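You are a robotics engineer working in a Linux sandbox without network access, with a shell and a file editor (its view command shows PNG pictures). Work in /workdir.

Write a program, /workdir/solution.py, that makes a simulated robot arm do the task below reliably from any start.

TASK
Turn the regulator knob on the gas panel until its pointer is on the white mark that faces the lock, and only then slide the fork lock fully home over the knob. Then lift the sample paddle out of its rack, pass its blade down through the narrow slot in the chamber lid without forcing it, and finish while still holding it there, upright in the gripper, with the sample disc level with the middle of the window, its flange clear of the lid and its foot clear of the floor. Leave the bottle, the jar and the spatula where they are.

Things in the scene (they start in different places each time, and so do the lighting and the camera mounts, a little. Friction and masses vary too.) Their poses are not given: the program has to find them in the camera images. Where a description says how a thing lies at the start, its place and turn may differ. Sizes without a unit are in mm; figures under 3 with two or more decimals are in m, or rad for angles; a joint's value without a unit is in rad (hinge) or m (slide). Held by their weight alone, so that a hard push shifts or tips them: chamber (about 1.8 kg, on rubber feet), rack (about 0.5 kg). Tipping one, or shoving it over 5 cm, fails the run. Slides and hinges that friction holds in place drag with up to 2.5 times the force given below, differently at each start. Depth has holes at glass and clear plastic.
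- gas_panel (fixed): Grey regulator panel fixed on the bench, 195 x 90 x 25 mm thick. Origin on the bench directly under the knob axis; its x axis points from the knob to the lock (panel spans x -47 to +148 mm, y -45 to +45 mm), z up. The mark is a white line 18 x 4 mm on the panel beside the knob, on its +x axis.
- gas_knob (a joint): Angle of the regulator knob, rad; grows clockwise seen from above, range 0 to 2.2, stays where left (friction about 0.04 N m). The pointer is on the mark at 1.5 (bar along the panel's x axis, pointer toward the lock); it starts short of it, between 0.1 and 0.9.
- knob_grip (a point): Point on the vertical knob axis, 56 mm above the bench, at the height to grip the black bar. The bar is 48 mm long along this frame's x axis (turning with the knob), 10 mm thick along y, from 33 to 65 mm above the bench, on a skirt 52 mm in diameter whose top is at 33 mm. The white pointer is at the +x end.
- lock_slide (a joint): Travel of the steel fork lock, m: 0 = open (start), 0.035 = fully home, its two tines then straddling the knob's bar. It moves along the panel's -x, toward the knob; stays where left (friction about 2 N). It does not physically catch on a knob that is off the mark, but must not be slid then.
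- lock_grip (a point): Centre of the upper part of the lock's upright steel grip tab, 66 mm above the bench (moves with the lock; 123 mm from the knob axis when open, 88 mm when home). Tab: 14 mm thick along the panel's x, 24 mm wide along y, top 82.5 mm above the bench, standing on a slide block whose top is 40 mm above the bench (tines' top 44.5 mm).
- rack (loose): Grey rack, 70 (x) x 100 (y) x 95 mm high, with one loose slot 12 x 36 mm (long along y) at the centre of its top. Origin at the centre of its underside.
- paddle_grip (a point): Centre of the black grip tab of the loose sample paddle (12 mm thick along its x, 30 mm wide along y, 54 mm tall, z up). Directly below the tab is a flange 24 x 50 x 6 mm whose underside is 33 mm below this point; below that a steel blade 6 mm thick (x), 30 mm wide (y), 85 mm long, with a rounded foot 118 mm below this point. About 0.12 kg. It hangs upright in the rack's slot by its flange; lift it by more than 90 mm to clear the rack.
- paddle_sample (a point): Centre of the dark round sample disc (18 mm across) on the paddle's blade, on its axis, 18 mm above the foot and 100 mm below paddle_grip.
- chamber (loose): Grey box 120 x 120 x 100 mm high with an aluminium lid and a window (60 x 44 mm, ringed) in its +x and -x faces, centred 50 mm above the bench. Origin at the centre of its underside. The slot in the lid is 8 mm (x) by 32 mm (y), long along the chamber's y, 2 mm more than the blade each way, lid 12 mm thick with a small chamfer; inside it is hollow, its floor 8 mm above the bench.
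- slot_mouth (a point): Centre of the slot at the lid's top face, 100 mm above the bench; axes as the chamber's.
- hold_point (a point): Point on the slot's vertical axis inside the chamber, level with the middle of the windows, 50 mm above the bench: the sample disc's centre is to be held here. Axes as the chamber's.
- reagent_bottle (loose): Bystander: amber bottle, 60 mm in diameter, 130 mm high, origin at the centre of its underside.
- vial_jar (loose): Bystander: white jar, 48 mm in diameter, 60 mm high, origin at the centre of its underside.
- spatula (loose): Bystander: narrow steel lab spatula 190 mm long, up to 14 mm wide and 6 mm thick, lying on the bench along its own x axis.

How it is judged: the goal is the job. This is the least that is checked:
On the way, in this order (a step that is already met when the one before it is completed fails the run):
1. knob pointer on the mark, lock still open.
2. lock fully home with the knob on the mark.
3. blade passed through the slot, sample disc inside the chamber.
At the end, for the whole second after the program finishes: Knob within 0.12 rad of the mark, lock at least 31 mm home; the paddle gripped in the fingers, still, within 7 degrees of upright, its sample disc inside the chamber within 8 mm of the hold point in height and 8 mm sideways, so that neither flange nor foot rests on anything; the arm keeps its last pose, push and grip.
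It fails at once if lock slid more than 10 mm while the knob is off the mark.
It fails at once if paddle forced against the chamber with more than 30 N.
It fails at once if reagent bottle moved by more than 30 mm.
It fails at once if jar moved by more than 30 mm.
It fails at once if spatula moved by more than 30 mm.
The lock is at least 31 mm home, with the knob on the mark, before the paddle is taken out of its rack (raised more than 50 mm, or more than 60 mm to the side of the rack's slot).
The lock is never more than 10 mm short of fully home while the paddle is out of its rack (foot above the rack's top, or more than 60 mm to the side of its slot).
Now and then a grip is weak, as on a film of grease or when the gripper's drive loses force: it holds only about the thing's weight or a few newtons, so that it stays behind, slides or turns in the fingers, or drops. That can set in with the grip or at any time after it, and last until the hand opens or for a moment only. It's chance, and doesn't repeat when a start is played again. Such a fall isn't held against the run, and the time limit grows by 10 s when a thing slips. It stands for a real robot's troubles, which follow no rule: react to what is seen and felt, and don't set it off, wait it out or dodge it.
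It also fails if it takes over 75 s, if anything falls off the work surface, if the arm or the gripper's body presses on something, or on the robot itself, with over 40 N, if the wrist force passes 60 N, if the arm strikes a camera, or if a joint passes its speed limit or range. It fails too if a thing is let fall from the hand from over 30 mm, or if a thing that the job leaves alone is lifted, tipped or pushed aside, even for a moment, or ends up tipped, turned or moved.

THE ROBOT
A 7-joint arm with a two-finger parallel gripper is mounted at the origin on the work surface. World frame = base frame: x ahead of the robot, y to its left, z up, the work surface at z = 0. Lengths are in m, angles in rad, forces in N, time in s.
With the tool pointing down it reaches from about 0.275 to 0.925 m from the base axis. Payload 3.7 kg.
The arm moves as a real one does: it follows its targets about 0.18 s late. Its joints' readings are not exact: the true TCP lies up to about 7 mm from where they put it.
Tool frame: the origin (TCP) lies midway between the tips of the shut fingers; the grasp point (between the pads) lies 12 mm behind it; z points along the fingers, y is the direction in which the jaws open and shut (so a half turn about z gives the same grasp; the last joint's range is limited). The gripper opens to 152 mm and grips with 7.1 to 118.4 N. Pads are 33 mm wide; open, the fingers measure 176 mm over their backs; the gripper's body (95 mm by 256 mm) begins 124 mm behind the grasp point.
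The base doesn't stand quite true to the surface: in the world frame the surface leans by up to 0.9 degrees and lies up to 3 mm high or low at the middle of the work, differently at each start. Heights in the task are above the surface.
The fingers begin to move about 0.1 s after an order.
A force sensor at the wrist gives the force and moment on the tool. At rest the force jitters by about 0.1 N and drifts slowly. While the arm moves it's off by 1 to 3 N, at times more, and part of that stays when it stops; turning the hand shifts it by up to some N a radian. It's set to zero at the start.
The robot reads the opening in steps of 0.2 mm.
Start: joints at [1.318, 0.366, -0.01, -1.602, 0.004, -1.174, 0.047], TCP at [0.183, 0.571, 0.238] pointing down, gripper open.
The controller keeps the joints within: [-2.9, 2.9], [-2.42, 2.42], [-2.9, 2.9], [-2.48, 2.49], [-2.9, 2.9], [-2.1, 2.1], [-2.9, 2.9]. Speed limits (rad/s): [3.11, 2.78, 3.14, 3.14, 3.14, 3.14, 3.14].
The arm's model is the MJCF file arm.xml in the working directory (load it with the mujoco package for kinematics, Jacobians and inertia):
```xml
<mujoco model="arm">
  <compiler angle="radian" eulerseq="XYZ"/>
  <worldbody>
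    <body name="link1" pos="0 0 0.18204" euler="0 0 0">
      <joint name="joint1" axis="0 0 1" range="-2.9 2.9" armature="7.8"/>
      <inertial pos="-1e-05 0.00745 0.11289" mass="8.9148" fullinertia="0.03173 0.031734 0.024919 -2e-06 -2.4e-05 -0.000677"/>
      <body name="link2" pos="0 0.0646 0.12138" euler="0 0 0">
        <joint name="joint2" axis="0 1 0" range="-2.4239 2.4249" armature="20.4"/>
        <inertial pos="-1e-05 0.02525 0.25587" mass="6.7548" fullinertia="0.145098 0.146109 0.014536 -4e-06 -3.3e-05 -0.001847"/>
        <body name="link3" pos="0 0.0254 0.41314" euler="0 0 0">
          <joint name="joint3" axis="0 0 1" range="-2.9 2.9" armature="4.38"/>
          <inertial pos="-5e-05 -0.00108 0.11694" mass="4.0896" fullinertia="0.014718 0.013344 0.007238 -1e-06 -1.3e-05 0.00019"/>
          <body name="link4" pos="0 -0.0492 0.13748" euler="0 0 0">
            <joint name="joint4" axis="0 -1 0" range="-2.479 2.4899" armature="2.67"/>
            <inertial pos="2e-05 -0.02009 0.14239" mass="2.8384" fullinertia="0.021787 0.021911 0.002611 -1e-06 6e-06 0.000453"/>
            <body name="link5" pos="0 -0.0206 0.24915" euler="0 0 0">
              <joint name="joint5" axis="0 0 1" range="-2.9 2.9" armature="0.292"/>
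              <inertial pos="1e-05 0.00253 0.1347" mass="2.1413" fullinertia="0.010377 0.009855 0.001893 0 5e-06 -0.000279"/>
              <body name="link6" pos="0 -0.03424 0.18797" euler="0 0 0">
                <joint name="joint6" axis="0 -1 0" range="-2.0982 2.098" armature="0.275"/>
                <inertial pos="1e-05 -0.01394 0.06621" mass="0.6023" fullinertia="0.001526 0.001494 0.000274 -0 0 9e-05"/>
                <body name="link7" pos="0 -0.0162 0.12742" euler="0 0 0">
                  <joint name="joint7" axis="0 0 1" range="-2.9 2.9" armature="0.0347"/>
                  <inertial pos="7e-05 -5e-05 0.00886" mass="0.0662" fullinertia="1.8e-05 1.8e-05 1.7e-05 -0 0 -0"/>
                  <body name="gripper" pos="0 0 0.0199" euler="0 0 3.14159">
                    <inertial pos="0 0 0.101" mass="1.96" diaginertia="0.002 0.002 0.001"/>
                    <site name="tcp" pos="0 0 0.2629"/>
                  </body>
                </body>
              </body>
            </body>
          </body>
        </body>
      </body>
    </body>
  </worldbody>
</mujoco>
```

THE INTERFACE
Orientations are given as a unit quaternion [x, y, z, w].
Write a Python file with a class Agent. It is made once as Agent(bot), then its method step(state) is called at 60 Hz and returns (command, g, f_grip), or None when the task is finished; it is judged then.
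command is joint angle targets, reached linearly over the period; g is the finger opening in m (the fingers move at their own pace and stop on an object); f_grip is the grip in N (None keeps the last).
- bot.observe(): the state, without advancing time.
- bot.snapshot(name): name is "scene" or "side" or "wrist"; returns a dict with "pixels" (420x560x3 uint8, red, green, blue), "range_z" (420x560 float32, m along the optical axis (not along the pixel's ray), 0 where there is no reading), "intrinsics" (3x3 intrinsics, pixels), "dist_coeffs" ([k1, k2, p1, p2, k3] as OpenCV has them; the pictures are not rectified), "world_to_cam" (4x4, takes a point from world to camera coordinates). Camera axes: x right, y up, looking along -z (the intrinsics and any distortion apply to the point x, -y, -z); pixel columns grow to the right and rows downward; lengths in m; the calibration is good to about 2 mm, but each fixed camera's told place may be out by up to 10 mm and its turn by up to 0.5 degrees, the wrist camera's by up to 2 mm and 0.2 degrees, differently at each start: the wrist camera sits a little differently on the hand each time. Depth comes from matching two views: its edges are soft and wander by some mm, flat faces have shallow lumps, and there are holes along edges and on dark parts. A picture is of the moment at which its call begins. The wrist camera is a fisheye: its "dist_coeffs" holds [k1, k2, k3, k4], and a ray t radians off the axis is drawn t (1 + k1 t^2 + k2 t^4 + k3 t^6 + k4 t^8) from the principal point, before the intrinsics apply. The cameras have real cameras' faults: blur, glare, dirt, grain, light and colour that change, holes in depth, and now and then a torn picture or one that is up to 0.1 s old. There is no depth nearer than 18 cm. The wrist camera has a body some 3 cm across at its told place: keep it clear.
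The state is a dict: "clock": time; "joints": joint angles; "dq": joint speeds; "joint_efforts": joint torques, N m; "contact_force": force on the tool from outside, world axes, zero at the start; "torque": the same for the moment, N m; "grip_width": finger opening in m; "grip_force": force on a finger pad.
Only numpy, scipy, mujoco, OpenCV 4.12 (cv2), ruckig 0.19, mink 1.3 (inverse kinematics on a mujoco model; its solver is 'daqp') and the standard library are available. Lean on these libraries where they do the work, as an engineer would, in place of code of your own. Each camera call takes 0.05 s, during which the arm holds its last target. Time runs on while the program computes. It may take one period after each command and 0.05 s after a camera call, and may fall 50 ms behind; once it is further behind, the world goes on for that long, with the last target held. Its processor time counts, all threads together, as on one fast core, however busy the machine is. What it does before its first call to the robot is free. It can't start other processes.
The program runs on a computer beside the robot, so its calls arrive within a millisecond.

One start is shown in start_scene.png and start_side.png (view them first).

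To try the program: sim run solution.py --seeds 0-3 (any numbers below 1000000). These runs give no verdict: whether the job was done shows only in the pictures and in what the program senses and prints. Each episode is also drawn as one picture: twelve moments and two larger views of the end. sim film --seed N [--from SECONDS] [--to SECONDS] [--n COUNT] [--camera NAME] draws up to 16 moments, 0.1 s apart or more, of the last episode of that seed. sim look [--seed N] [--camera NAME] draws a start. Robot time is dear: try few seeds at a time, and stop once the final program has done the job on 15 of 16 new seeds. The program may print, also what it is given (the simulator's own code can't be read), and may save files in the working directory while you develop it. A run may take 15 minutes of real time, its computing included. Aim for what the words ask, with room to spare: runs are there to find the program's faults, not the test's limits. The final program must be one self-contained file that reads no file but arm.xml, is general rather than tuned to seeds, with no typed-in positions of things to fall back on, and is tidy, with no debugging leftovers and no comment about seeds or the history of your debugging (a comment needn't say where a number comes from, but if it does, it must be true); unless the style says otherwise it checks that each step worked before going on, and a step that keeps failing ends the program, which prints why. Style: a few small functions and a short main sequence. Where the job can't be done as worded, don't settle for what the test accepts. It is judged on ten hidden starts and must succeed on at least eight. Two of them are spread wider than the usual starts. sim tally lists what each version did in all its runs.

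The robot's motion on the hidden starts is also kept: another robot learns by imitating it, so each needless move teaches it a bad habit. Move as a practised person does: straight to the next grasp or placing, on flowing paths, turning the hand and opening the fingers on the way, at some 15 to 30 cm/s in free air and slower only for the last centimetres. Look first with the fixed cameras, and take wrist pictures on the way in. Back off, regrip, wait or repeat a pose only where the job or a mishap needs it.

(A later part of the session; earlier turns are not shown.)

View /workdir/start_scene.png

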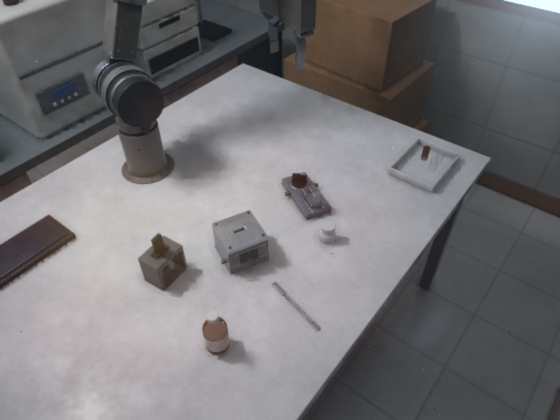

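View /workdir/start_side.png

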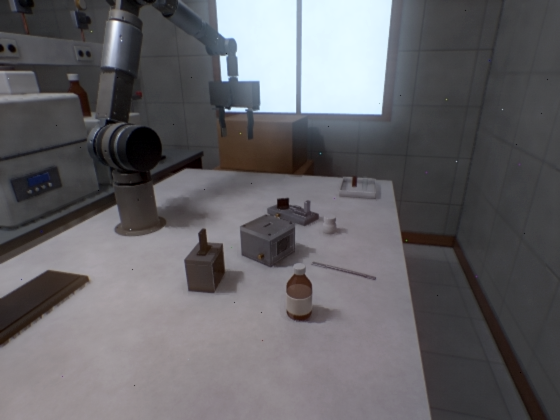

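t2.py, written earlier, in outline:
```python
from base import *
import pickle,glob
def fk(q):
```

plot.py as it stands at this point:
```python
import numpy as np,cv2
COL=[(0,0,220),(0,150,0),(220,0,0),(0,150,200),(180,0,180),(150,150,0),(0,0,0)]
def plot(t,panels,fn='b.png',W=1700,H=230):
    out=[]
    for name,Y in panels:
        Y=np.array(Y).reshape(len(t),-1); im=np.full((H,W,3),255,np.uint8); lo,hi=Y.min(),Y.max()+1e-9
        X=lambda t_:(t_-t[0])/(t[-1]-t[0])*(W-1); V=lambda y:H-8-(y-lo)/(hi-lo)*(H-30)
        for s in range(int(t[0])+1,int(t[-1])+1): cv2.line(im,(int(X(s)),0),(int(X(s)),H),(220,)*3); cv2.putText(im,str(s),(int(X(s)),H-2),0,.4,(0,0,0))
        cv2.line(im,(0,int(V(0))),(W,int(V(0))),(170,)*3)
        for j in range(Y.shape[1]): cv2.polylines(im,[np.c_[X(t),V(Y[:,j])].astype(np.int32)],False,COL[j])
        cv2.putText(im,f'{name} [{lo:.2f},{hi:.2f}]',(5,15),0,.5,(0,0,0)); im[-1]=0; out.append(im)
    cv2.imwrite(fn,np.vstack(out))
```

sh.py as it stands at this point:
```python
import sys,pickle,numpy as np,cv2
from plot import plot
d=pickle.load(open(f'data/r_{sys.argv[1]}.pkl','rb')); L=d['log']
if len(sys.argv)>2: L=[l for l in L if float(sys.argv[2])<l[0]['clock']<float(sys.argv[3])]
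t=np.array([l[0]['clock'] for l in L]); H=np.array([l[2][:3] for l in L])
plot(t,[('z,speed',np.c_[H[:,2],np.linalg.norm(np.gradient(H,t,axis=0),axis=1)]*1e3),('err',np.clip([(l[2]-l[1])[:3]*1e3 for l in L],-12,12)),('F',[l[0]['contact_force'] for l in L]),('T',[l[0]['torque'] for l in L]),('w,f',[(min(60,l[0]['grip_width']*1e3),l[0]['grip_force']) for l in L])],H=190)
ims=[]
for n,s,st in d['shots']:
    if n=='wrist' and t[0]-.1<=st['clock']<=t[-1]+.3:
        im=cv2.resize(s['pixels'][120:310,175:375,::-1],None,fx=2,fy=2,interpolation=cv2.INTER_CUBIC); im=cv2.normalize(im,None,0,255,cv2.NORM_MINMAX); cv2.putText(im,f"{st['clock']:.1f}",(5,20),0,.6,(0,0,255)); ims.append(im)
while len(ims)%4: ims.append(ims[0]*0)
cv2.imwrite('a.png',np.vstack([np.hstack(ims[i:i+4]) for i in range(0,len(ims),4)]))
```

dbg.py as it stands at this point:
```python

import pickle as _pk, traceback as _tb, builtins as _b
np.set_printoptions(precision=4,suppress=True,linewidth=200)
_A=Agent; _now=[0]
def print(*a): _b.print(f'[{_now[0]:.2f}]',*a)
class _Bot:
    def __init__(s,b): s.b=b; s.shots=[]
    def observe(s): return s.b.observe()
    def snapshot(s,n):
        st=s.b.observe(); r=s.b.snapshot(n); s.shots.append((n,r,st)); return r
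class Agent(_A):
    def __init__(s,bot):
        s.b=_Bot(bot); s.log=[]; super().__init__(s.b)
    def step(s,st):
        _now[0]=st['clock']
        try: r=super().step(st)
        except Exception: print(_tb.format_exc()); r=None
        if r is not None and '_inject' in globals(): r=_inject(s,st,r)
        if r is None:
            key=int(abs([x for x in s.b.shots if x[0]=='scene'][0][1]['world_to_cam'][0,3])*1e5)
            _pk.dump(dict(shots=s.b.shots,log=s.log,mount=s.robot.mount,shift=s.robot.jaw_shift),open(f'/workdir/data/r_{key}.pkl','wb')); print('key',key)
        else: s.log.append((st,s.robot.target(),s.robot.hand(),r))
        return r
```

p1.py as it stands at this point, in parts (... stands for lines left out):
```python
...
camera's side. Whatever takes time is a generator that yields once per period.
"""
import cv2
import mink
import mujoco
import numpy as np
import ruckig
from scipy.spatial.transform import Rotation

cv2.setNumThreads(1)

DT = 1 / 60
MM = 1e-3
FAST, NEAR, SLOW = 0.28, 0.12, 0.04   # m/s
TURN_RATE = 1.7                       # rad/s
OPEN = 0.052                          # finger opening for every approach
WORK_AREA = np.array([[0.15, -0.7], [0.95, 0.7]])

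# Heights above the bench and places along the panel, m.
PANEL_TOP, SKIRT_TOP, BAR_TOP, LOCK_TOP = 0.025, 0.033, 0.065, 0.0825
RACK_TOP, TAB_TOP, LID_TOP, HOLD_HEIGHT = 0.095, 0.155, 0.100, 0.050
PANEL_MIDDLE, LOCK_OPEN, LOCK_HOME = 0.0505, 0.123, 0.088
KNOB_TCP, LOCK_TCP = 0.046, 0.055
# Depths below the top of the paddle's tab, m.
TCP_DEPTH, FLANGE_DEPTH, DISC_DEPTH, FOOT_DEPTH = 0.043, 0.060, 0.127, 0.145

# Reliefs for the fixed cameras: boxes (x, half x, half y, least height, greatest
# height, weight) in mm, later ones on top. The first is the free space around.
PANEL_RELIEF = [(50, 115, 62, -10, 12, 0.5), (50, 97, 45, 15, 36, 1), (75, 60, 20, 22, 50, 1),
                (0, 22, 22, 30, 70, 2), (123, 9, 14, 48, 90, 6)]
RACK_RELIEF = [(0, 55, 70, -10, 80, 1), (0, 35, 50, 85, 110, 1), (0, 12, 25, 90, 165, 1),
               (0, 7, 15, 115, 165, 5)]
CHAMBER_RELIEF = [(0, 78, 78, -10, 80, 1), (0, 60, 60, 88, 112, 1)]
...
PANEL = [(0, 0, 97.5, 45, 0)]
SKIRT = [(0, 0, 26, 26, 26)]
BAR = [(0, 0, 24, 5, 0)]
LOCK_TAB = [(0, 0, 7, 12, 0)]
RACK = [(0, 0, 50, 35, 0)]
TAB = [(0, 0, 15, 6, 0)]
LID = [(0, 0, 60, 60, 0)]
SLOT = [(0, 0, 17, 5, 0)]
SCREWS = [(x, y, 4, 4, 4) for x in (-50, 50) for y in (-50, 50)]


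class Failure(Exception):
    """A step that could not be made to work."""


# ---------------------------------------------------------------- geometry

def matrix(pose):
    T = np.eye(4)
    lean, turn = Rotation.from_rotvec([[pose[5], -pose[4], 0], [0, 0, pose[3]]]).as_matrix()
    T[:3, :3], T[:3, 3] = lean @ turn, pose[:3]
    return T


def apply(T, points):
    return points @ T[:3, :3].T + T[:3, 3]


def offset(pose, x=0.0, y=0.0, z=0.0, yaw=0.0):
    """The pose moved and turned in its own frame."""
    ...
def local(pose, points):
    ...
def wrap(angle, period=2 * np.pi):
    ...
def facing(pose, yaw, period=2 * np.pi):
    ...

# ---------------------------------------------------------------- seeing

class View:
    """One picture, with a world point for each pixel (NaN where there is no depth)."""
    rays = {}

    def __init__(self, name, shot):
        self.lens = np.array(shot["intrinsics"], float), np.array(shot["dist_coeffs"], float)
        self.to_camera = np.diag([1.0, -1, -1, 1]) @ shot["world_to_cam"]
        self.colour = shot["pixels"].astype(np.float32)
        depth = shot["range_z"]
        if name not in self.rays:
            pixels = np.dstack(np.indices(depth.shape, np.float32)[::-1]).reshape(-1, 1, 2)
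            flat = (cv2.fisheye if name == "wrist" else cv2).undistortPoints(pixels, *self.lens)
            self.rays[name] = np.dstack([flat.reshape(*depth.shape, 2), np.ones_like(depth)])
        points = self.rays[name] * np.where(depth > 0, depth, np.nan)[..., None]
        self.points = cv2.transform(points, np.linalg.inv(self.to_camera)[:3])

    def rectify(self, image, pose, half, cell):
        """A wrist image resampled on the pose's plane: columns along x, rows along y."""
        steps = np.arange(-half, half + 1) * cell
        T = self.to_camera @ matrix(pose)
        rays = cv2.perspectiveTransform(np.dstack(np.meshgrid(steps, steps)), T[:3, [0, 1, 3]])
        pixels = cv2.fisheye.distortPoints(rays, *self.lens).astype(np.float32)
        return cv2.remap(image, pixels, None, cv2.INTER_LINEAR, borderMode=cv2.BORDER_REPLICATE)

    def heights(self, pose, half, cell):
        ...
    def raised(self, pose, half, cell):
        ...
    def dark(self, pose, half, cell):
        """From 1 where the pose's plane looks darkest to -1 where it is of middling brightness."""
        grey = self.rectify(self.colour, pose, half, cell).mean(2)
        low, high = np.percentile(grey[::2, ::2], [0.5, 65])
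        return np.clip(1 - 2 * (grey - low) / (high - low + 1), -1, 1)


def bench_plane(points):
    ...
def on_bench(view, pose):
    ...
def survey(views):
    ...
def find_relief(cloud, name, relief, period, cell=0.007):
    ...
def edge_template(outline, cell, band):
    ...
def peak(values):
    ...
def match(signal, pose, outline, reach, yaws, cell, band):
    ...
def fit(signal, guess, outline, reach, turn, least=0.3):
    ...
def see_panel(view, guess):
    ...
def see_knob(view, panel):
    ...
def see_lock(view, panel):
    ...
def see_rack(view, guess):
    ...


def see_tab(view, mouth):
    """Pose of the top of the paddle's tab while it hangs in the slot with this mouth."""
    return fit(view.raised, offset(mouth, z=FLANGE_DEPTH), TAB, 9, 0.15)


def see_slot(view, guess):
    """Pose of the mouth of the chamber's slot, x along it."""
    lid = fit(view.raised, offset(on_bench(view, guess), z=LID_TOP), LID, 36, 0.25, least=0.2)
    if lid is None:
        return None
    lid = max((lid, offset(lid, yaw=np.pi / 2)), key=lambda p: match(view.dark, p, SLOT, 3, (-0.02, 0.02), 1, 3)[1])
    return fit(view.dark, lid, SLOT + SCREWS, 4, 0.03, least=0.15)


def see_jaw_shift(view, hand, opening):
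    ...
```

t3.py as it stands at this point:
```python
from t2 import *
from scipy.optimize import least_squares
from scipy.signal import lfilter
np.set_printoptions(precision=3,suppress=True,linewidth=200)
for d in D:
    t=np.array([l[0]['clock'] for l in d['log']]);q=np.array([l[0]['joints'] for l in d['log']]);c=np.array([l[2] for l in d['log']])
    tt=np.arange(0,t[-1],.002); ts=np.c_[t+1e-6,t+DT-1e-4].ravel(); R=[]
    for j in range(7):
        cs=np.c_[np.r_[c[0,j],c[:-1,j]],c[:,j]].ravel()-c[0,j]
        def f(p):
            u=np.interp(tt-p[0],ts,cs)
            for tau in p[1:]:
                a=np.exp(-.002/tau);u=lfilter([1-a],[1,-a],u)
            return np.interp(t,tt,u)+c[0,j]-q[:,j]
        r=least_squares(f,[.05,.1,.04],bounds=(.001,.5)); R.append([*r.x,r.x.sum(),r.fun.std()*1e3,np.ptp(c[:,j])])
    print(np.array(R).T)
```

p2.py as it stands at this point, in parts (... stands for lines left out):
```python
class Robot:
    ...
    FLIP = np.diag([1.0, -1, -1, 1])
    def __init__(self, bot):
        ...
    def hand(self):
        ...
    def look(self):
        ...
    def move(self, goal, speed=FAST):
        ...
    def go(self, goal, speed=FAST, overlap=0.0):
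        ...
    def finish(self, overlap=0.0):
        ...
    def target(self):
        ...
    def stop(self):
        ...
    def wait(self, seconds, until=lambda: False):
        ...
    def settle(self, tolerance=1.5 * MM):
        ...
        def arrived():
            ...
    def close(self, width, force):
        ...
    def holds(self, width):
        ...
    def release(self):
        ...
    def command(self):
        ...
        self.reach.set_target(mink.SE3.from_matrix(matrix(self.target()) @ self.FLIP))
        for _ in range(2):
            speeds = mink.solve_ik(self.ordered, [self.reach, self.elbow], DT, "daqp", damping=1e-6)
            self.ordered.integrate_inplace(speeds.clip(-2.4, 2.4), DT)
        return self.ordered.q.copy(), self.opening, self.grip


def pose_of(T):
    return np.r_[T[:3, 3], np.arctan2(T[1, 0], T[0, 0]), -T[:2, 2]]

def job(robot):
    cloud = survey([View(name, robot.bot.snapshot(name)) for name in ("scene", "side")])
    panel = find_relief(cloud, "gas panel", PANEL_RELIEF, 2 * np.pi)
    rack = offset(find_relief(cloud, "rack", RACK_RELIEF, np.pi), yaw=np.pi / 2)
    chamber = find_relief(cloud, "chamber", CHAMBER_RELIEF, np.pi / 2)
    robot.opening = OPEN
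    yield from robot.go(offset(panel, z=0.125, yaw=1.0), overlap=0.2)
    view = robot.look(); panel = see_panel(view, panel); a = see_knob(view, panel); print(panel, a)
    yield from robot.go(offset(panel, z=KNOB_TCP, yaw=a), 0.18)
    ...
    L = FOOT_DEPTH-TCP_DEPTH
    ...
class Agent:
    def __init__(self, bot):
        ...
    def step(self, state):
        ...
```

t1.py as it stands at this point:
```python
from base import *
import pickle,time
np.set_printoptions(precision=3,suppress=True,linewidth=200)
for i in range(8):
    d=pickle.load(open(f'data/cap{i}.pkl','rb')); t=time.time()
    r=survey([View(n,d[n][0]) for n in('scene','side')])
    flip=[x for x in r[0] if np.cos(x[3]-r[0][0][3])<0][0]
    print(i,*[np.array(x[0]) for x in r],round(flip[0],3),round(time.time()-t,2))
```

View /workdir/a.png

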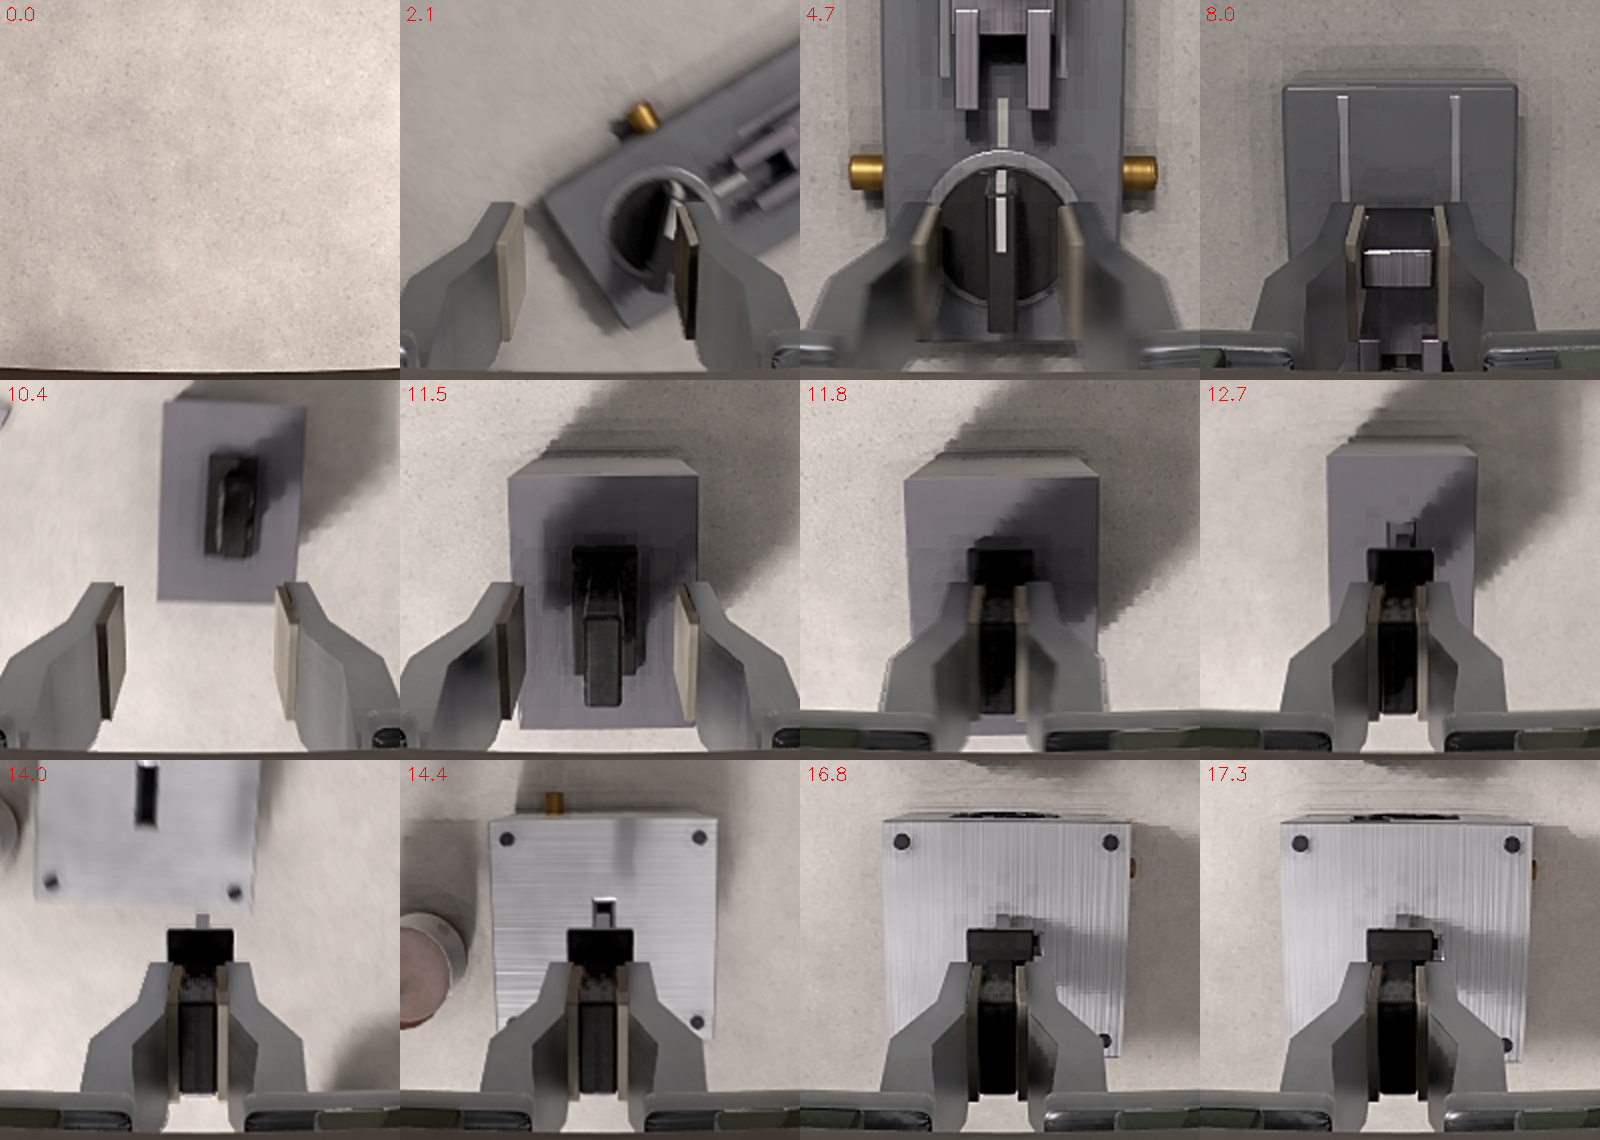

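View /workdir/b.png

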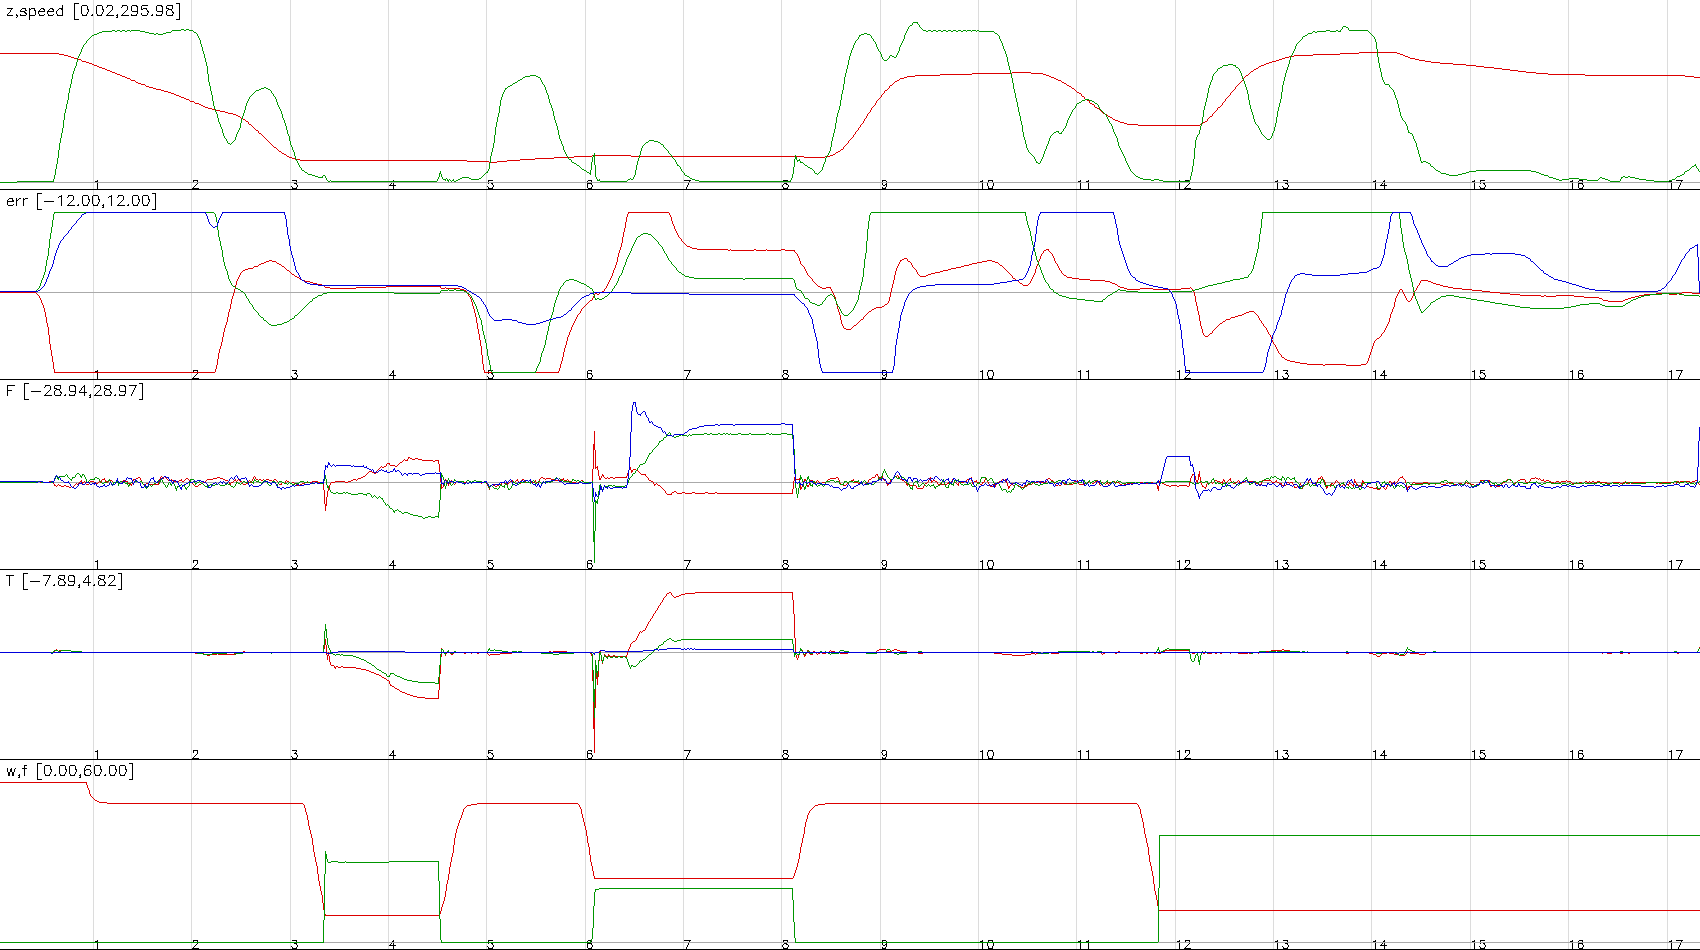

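```bash
cd /workdir; cat > t6.py <<'E'
from t2 import *
from plot import *
from scipy.signal import lfilter
def model(t,c):
    tt=np.arange(0,t[-1],.002); ts=np.c_[t+1e-6,t+DT-1e-4].ravel(); R=[]
    for j in range(7):
        u=np.interp(tt-.04,ts,np.c_[np.r_[c[0,j],c[:-1,j]],c[:,j]].ravel()-c[0,j])
        for tau in(.1,.04):
            a=np.exp(-.002/tau);u=lfilter([1-a],[1,-a],u)
        R.append(np.interp(t,tt,u)+c[0,j])
    return np.array(R).T
P=[];T=np.arange(0,10,.01)
for d in D:
    t=np.array([l[0]['clock'] for l in d['log']]);q=np.array([l[0]['joints'] for l in d['log']]);c=np.array([l[2] for l in d['log']]); e=(q-model(t,c))*1e3
    print(np.percentile(abs(e),95,axis=0))
    P.append(('e',np.array([np.interp(T,t,x) for x in e.T]).T))
plot(T,P,H=200,fn='c.png')
E
python t6.py; python sh.py 44580
```

View /workdir/c.png

View /workdir/a.png

```text
[3.77 9.79 0.1  9.08 1.46 7.2  3.94]
[ 3.1  11.01  0.1  10.25  2.12  7.29  1.92]
[ 6.6  10.14  0.1   9.43  2.76  7.67  2.02]
[5.87 7.35 0.09 8.94 3.03 7.19 2.94]
[4.14 9.43 0.08 9.01 2.39 7.12 2.11]
[ 3.87  8.95  0.09 10.59  2.3   8.01  2.97]
```

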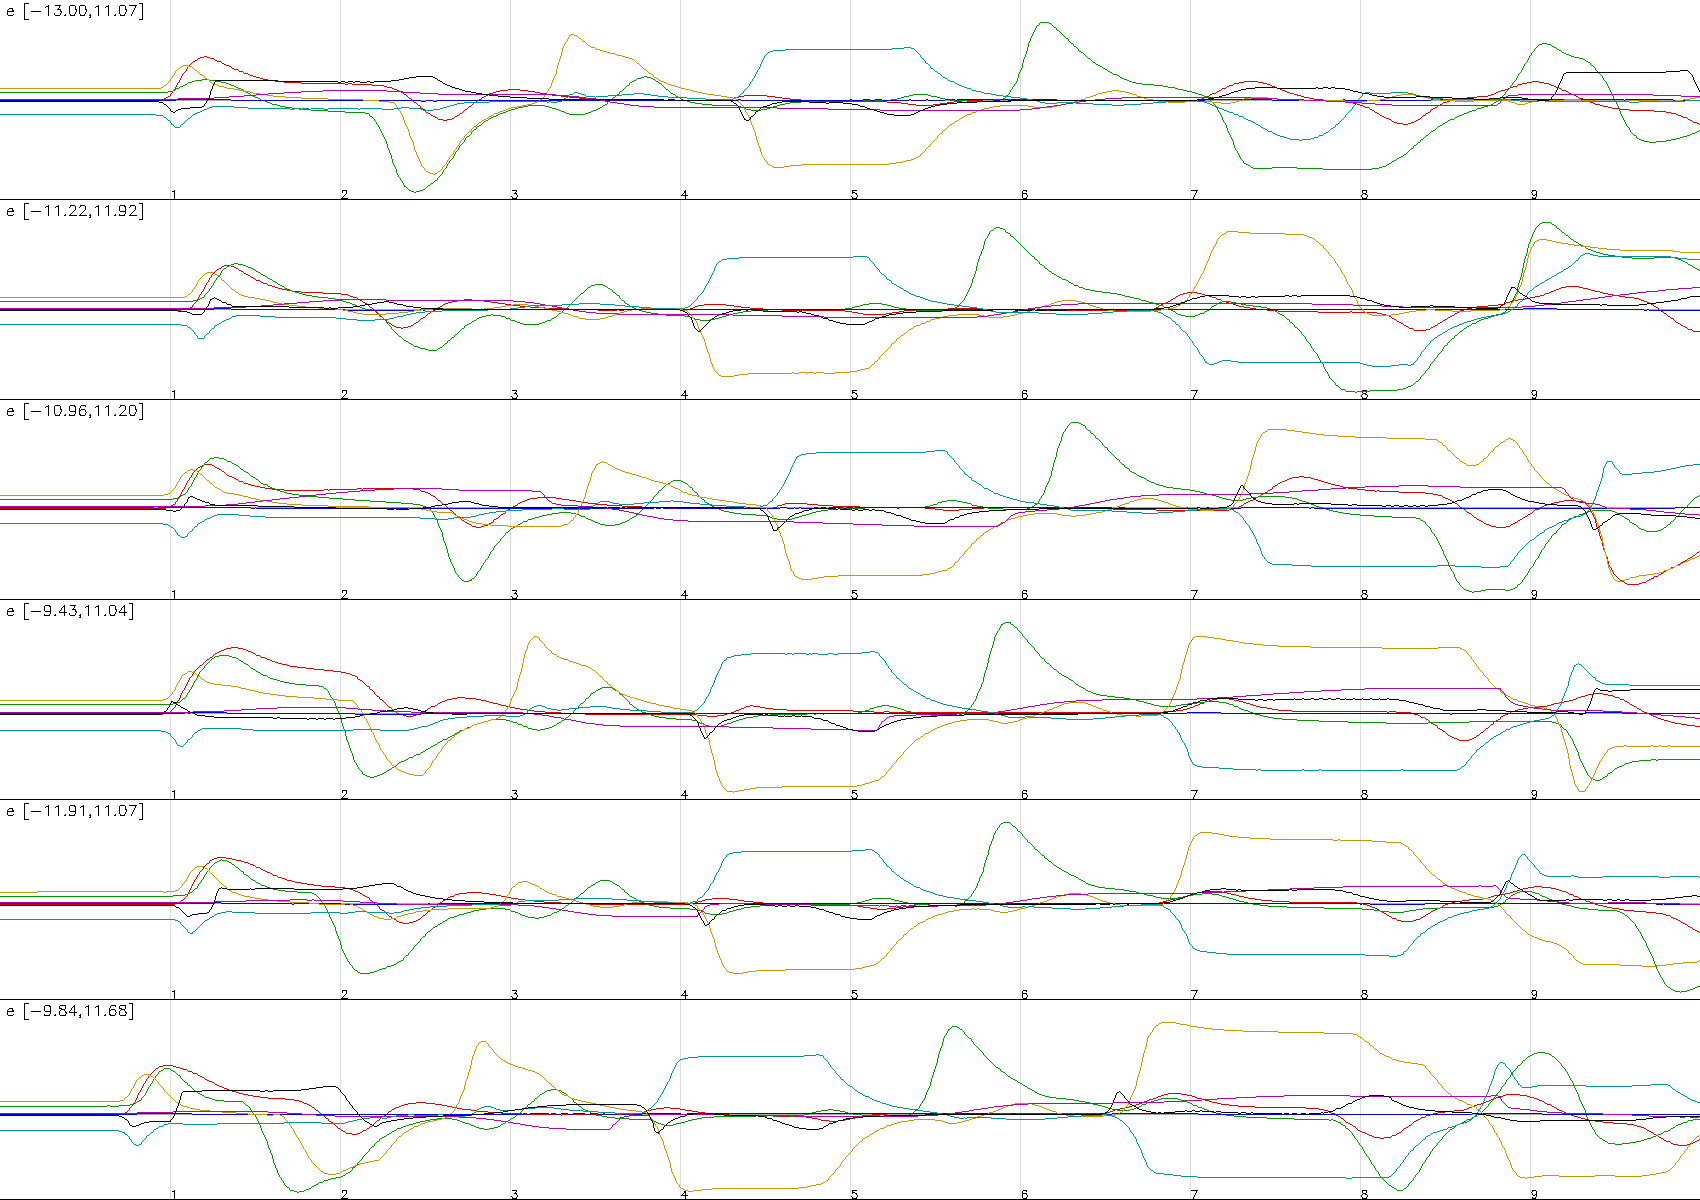

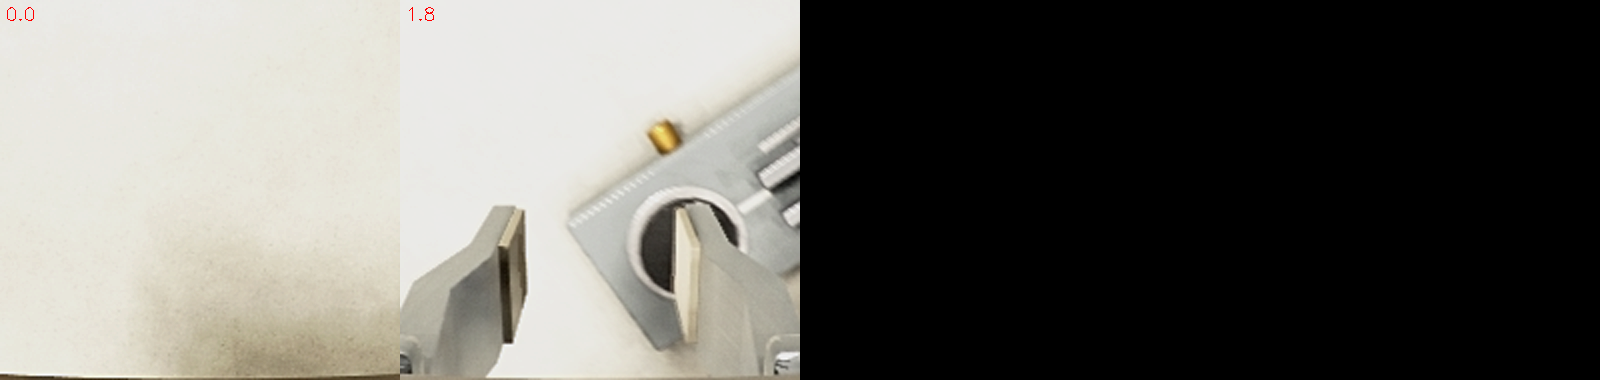

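```bash
cd /workdir; cat > ld.py <<'E'
import pickle,glob,sys
exec(open('p1.py').read()+open('p2.py').read())
np.set_printoptions(precision=2,suppress=True,linewidth=200)
def views(key):
    d=pickle.load(open(f'data/r_{key}.pkl','rb'))
    for n,s,st in d['shots']:
        if n!='wrist': continue
        hand=pose_of(np.linalg.inv(s['world_to_cam'])@d['mount']); s=dict(s)
        s['world_to_cam']=d['mount']@np.linalg.inv(matrix(offset(hand,y=-d['shift'])))
        v=View('wrist',s); v.hand=hand; v.st=st; v.t=st['clock']; yield v
E
cat > t7.py <<'E'
exec(open('ld.py').read())
rows=[]
for key in(47284,47576,45527):
    row=[]
    for v in list(views(key))[7:10]:
        P=local(v.hand,v.points); h=P[180:305,250:300,2]
        im=cv2.applyColorMap(np.clip(np.nan_to_num(h+.16)/.22*255,0,255).astype(np.uint8),cv2.COLORMAP_TURBO); im[np.isnan(h)]=0
        row.append(cv2.resize(im,None,fx=4,fy=4,interpolation=0))
        P=P[abs(P[...,1])<.003]; im=np.full((500,240,3),255,np.uint8)
        prof=np.array([(-15,0),(15,0),(15,-54),(25,-54),(25,-60),(15,-60),(15,-145),(-15,-145)])+[0,43]
        cv2.polylines(im,[np.c_[prof[:,0]*3+120,(50-prof[:,1])*3].astype(np.int32)],True,(0,200,0))
        for p in P: cv2.circle(im,(int(p[0]*3e3+120),int(150-p[2]*3e3)),0,(0,0,255))
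        row.append(im)
    rows.append(np.hstack(row))
cv2.imwrite('a.png',np.vstack(rows))
E
python t7.py
```

View /workdir/a.png

View /workdir/pics/film_18_1.png

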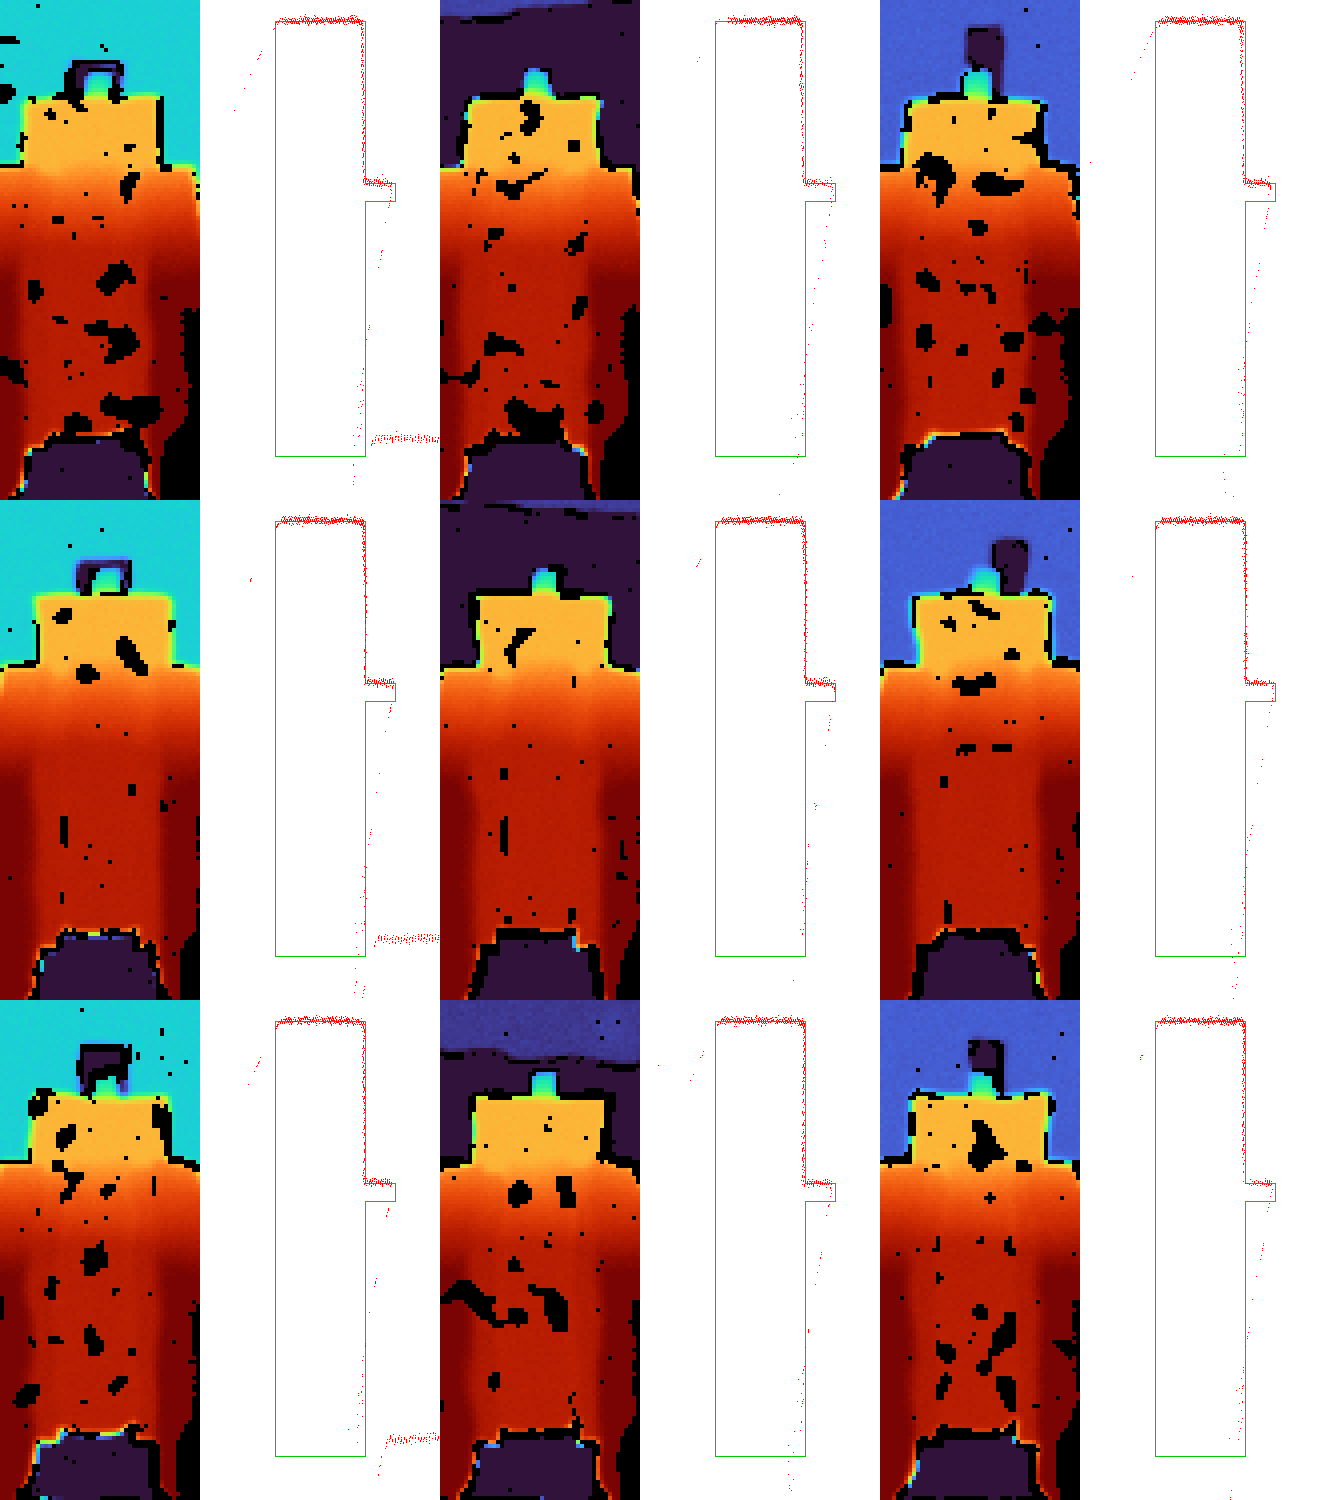

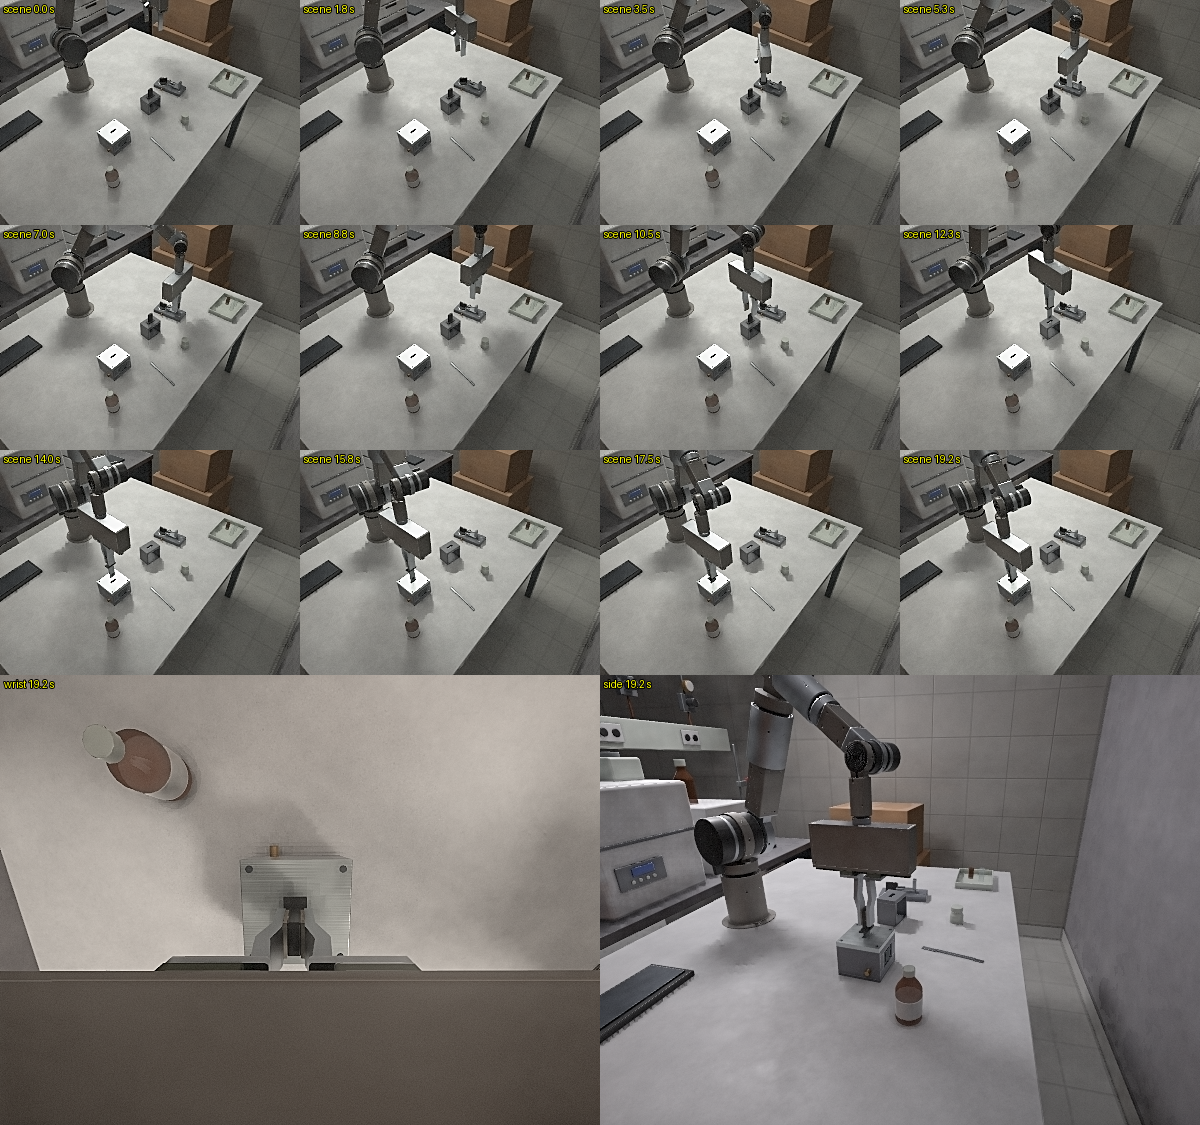

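```bash
cd /workdir; python - <<'E'
s=open('p1.py').read()
def rep(a,b):
    global s
    assert s.count(a)==1,a
    s=s.replace(a,b)
rep("from scipy.spatial","from scipy.optimize import least_squares\nfrom scipy.spatial")
rep('''FAST, NEAR, SLOW = 0.28, 0.12, 0.04   # m/s
TURN_RATE = 1.7                       # rad/s
OPEN = 0.052                          # finger opening for every approach
''','''FAST, NEAR, SLOW, CREEP = 0.27, 0.16, 0.06, 0.014   # m/s
TURN_RATE = 1.8   # rad/s
OPEN = 0.052      # finger opening for every approach
TRIES = 4
JOINT_DRAG = np.array([4.0, 4.5, 0, 4.2, 2.5, 3.3, 1.5]) * 1e-3   # rad that friction holds a joint back
''')
rep('''TCP_DEPTH, FLANGE_DEPTH, DISC_DEPTH, FOOT_DEPTH = 0.043, 0.060, 0.127, 0.145
''','''TCP_DEPTH, TAB_DEPTH, FLANGE_DEPTH, DISC_DEPTH, FOOT_DEPTH = 0.043, 0.054, 0.060, 0.127, 0.145
''')
rep('''for y in (-50, 50)]
''','''for y in (-50, 50)]
# The side of the held paddle that faces the wrist camera: corners (x, z) in mm.
PADDLE_PROFILE = np.array([(-15, 0), (15, 0), (15, -54), (25, -54)], float)
''')
rep('''def apply(T''','''def pose_of(T):
    slope = -T[:2, 2] / np.sinc(np.arccos(min(T[2, 2], 1)) / np.pi)
    turn = Rotation.from_rotvec([slope[1], -slope[0], 0]).as_matrix().T @ T[:3, :3]
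    return np.r_[T[:3, 3], np.arctan2(turn[1, 0], turn[0, 0]), slope]


def apply(T''')
rep('''        self.lens =''','''        self.fisheye, self.hand = name == "wrist", hand
        self.lens =''')
rep("name, shot):","name, shot, hand=None):")
rep('cv2.fisheye if name == "wrist" else','cv2.fisheye if self.fisheye else')
rep('"""A wrist image resampled','"""The image resampled')
rep('''        pixels = cv2.fisheye.distortPoints(rays, *self.lens).astype(np.float32)
        return cv2.remap(image, pixels, None,''','''        if self.fisheye:
            pixels = cv2.fisheye.distortPoints(rays, *self.lens)
        else:
            ahead = cv2.convertPointsToHomogeneous(rays.reshape(-1, 2))
            pixels = cv2.projectPoints(ahead, np.zeros(3), np.zeros(3), *self.lens)[0].reshape(rays.shape)
        return cv2.remap(image, np.float32(pixels), None,''')
rep('''where it is of middling brightness."""''','''where it is lighter or the hand hides it."""''')
rep('''        low, high = np.percentile(grey[::2, ::2], [0.5, 65])
        return np.clip(1 - 2 * (grey - low) / (high - low + 1), -1, 1)''','''        hidden = cv2.dilate(np.uint8(self.heights(pose, half, cell) > 45 * MM), np.ones((7, 7))) > 0
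        high = np.percentile(grey[::2, ::2], 65)
        grey[hidden] = high
        low = np.percentile(grey[::2, ::2], 0.5)
        return np.clip(2 * (high - grey) / (high - low + 1) - 1, -1, 1)''')
s=s[:s.index('def see_slot')]+'''def along_slot(view, lid, reach):
    """The square lid's pose, turned so that its x lies along the slot."""
    poses = lid, offset(lid, yaw=np.pi / 2)
    along, across = (match(view.dark, pose, SLOT, reach, (-0.04, 0.04), 1.5, 4)[1] for pose in poses)
    return poses[int(across > along + 0.05)]


def see_slot(view, guess):
    """Pose of the mouth of the chamber's slot, x along it."""
    lid = fit(view.raised, offset(on_bench(view, guess), z=LID_TOP), LID, 36, 0.25, least=0.2)
    if lid is None:
        return None
    slot = fit(view.dark, along_slot(view, lid, 4), SLOT + SCREWS, 5, 0.03, least=0.15)
    return None if slot is None else facing(slot, guess[3], np.pi)


def see_edges(view, poses):
    """Common shift, along their x, of the edges that are expected on these poses' y axes."""
    cell, total = 0.25 * MM, 0
    for pose in poses:
        profile = view.rectify(view.colour, pose, 44, cell).mean(0)
        edge = np.linalg.norm(np.gradient(profile, axis=0), axis=1)[30:-30]
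        total = total + edge / (edge.max() + 1e-6)
    return peak(np.convolve(total, [1, 2, 3, 2, 1], "same")) * cell


def off_profile(grasp, points):
    """Distances in mm of points (x, z) in the hand from the paddle held at (x, z, pitch)."""
    c, s = np.cos(grasp[2]), np.sin(grasp[2])
    start, side = PADDLE_PROFILE[:-1], np.diff(PADDLE_PROFILE, axis=0)
    away = ((points - grasp[:2]) @ [[c, s], [-s, c]])[:, None] - start
    share = ((away * side).sum(2) / (side ** 2).sum(1)).clip(0, 1)
    return np.linalg.norm(away - share[..., None] * side, axis=2).min(1)


def see_grasp(view):
    """The top of the paddle's tab in the hand's frame (4x4); None if it is not in the fingers."""
    x, y, z = cv2.split(cv2.transform(view.points, np.linalg.inv(matrix(view.hand))[:3] / MM))
    between = (abs(y) < 2.5) & (abs(x) < 35) & (z > -22) & (z < 56)
    points = np.c_[x[between], z[between]][::3]
    if len(points) < 40:
        return None
    starts = [np.array([shift, np.percentile(points[:, 1], 80), pitch])
              for shift in (-6, -3, 0, 3, 6) for pitch in (-0.3, -0.15, 0, 0.15, 0.3)]
    start = min(starts, key=lambda grasp: off_profile(grasp, points).clip(max=4).sum())
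    result = least_squares(off_profile, start, args=(points,), loss="cauchy", x_scale=[1, 1, 0.03], max_nfev=15)
    if np.mean(result.fun < 2) < 0.6:
        return None
    shift, height, pitch = result.x
    return matrix(np.array([shift * MM, 0, height * MM, 0, -pitch, 0]))
'''
open('p1.py','w').write(s)
s=open('p2.py').read()
s=s[:s.index('def pose_of')]+s[s.index('def job'):]
open('p2.py','w').write(s)
E
cat > t8.py <<'E'
exec(open('ld.py').read())
import time
U=np.array([1e3,1e3,1e3,57.3,1e3,1e3])
for key in(47284,47576,45527):
    V=list(views(key)); print()
    for v in V[5:]:
        t=time.time(); g=see_grasp(v); t=time.time()-t
        e=see_edges(v,[offset(pose_of(matrix(v.hand)@g),x=.025,z=-.054)])
        t2=time.time();s=see_slot(v,np.r_[V[9].hand[:3],V[9].hand[3],0,0]) if v.t>13 else None
        print(round(v.t,1),pose_of(g)*U,round(e*1e3,2),round(t,3),None if s is None else s*U,round(time.time()-t2,3))
for i in range(8):
    d=pickle.load(open(f'data/cap{i}.pkl','rb')); V=[View(n,d[n][0]) for n in('scene','side')]
    ch=find_relief(survey(V),'c',CHAMBER_RELIEF,np.pi/2); lid=offset(on_bench(V[0],ch),z=.1)
    print(ch[3]*57.3,[match(V[0].dark,p,SLOT,18,(-.04,.04),1.5,4)[1] for p in (lid,offset(lid,yaw=np.pi/2))])
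E
OMP_NUM_THREADS=1 python t8.py
```

```text

10.9 [-1.83  0.   38.56  0.    5.75 -0.  ] 0.91 0.017 None 0.0
11.3 [-1.    0.   42.97  0.   11.19 -0.  ] 0.49 0.013 None 0.0
12.1 [-0.95  0.   42.99  0.    9.81 -0.  ] 0.18 0.013 None 0.0
13.5 [-1.33  0.   43.04  0.   10.83 -0.  ] 0.52 0.012 [ 528.46 -211.65   94.57  -94.48  -15.68    1.99] 0.065
13.9 [-1.18  0.   42.97  0.   11.54 -0.  ] -0.03 0.012 [ 528.11 -210.46   94.69  -94.8   -15.28    2.68] 0.061
15.6 [-0.95  0.   43.03  0.    1.21 -0.  ] 0.16 0.01 [ 527.84 -210.4    94.79  -94.58  -15.43    2.56] 0.061
17.9 [-1.29  0.   43.06  0.   14.93 -0.  ] -0.2 0.011 [ 527.66 -211.16   95.2   -94.78  -15.36    3.07] 0.062

11.6 [ 0.66  0.   38.26  0.   -5.31 -0.  ] 0.38 0.01 None 0.0
11.9 [ 0.17  0.   43.05  0.   -2.18 -0.  ] 0.23 0.01 None 0.0
12.8 [-0.19  0.   43.19  0.    5.84 -0.  ] -0.11 0.008 None 0.0
13.7 [-0.04  0.   43.04  0.    3.06 -0.  ] 0.23 0.008 [ 559.79 -219.03   89.6  -112.92   -3.17   12.9 ] 0.054
14.2 [-0.02  0.   43.05  0.    6.54 -0.  ] -0.26 0.011 [ 559.92 -217.81   89.71 -113.09   -2.73   13.45] 0.049
16.1 [ 0.28  0.   43.21  0.   -3.8  -0.  ] 0.01 0.009 [ 557.38 -219.     89.89 -112.82   -2.     13.57] 0.056
16.6 [-0.    0.   43.21  0.    1.02 -0.  ] 0.05 0.009 [ 557.45 -218.95   89.91 -112.73   -1.83   13.38] 0.047

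11.5 [-0.16  0.   37.71  0.   -0.92 -0.  ] 0.57 0.012 None 0.0
11.8 [-0.31  0.   42.93  0.    0.71 -0.  ] 0.31 0.014 None 0.0
12.7 [-0.39  0.   43.05  0.    1.55 -0.  ] 0.32 0.012 None 0.0
14.0 [-0.35  0.   43.06  0.   -5.38 -0.  ] 0.8 0.014 [ 564.15 -357.21   90.29 -107.39   13.1     7.69] 0.074
14.4 [-0.48  0.   42.88  0.    0.32 -0.  ] 0.46 0.015 [ 563.54 -356.7    90.3  -107.09   13.6     8.17] 0.074
16.8 [-0.5   0.   42.97  0.   -4.39 -0.  ] 0.72 0.014 [ 563.23 -356.77   90.37 -197.12   11.27   11.39] 0.076
17.3 [-0.33  0.   43.05  0.   -1.45 -0.  ] 0.45 0.013 [ 563.1  -357.31   90.41 -197.28   11.21   11.46] 0.074
10.000736613927497 [np.float32(0.14357647), np.float32(0.6521148)]
80.00589291142008 [np.float32(0.6393328), np.float32(0.16098604)]
70.00515629749258 [np.float32(0.58426607), np.float32(0.16716173)]
70.00515629749258 [np.float32(0.64764464), np.float32(0.16708906)]
70.00515629749258 [np.float32(0.5950981), np.float32(0.18291187)]
70.00515629749258 [np.float32(0.5731241), np.float32(0.18059674)]
80.00589291142008 [np.float32(0.62339187), np.float32(0.16777533)]
20.00147322785502 [np.float32(0.16030553), np.float32(0.6447429)]
```

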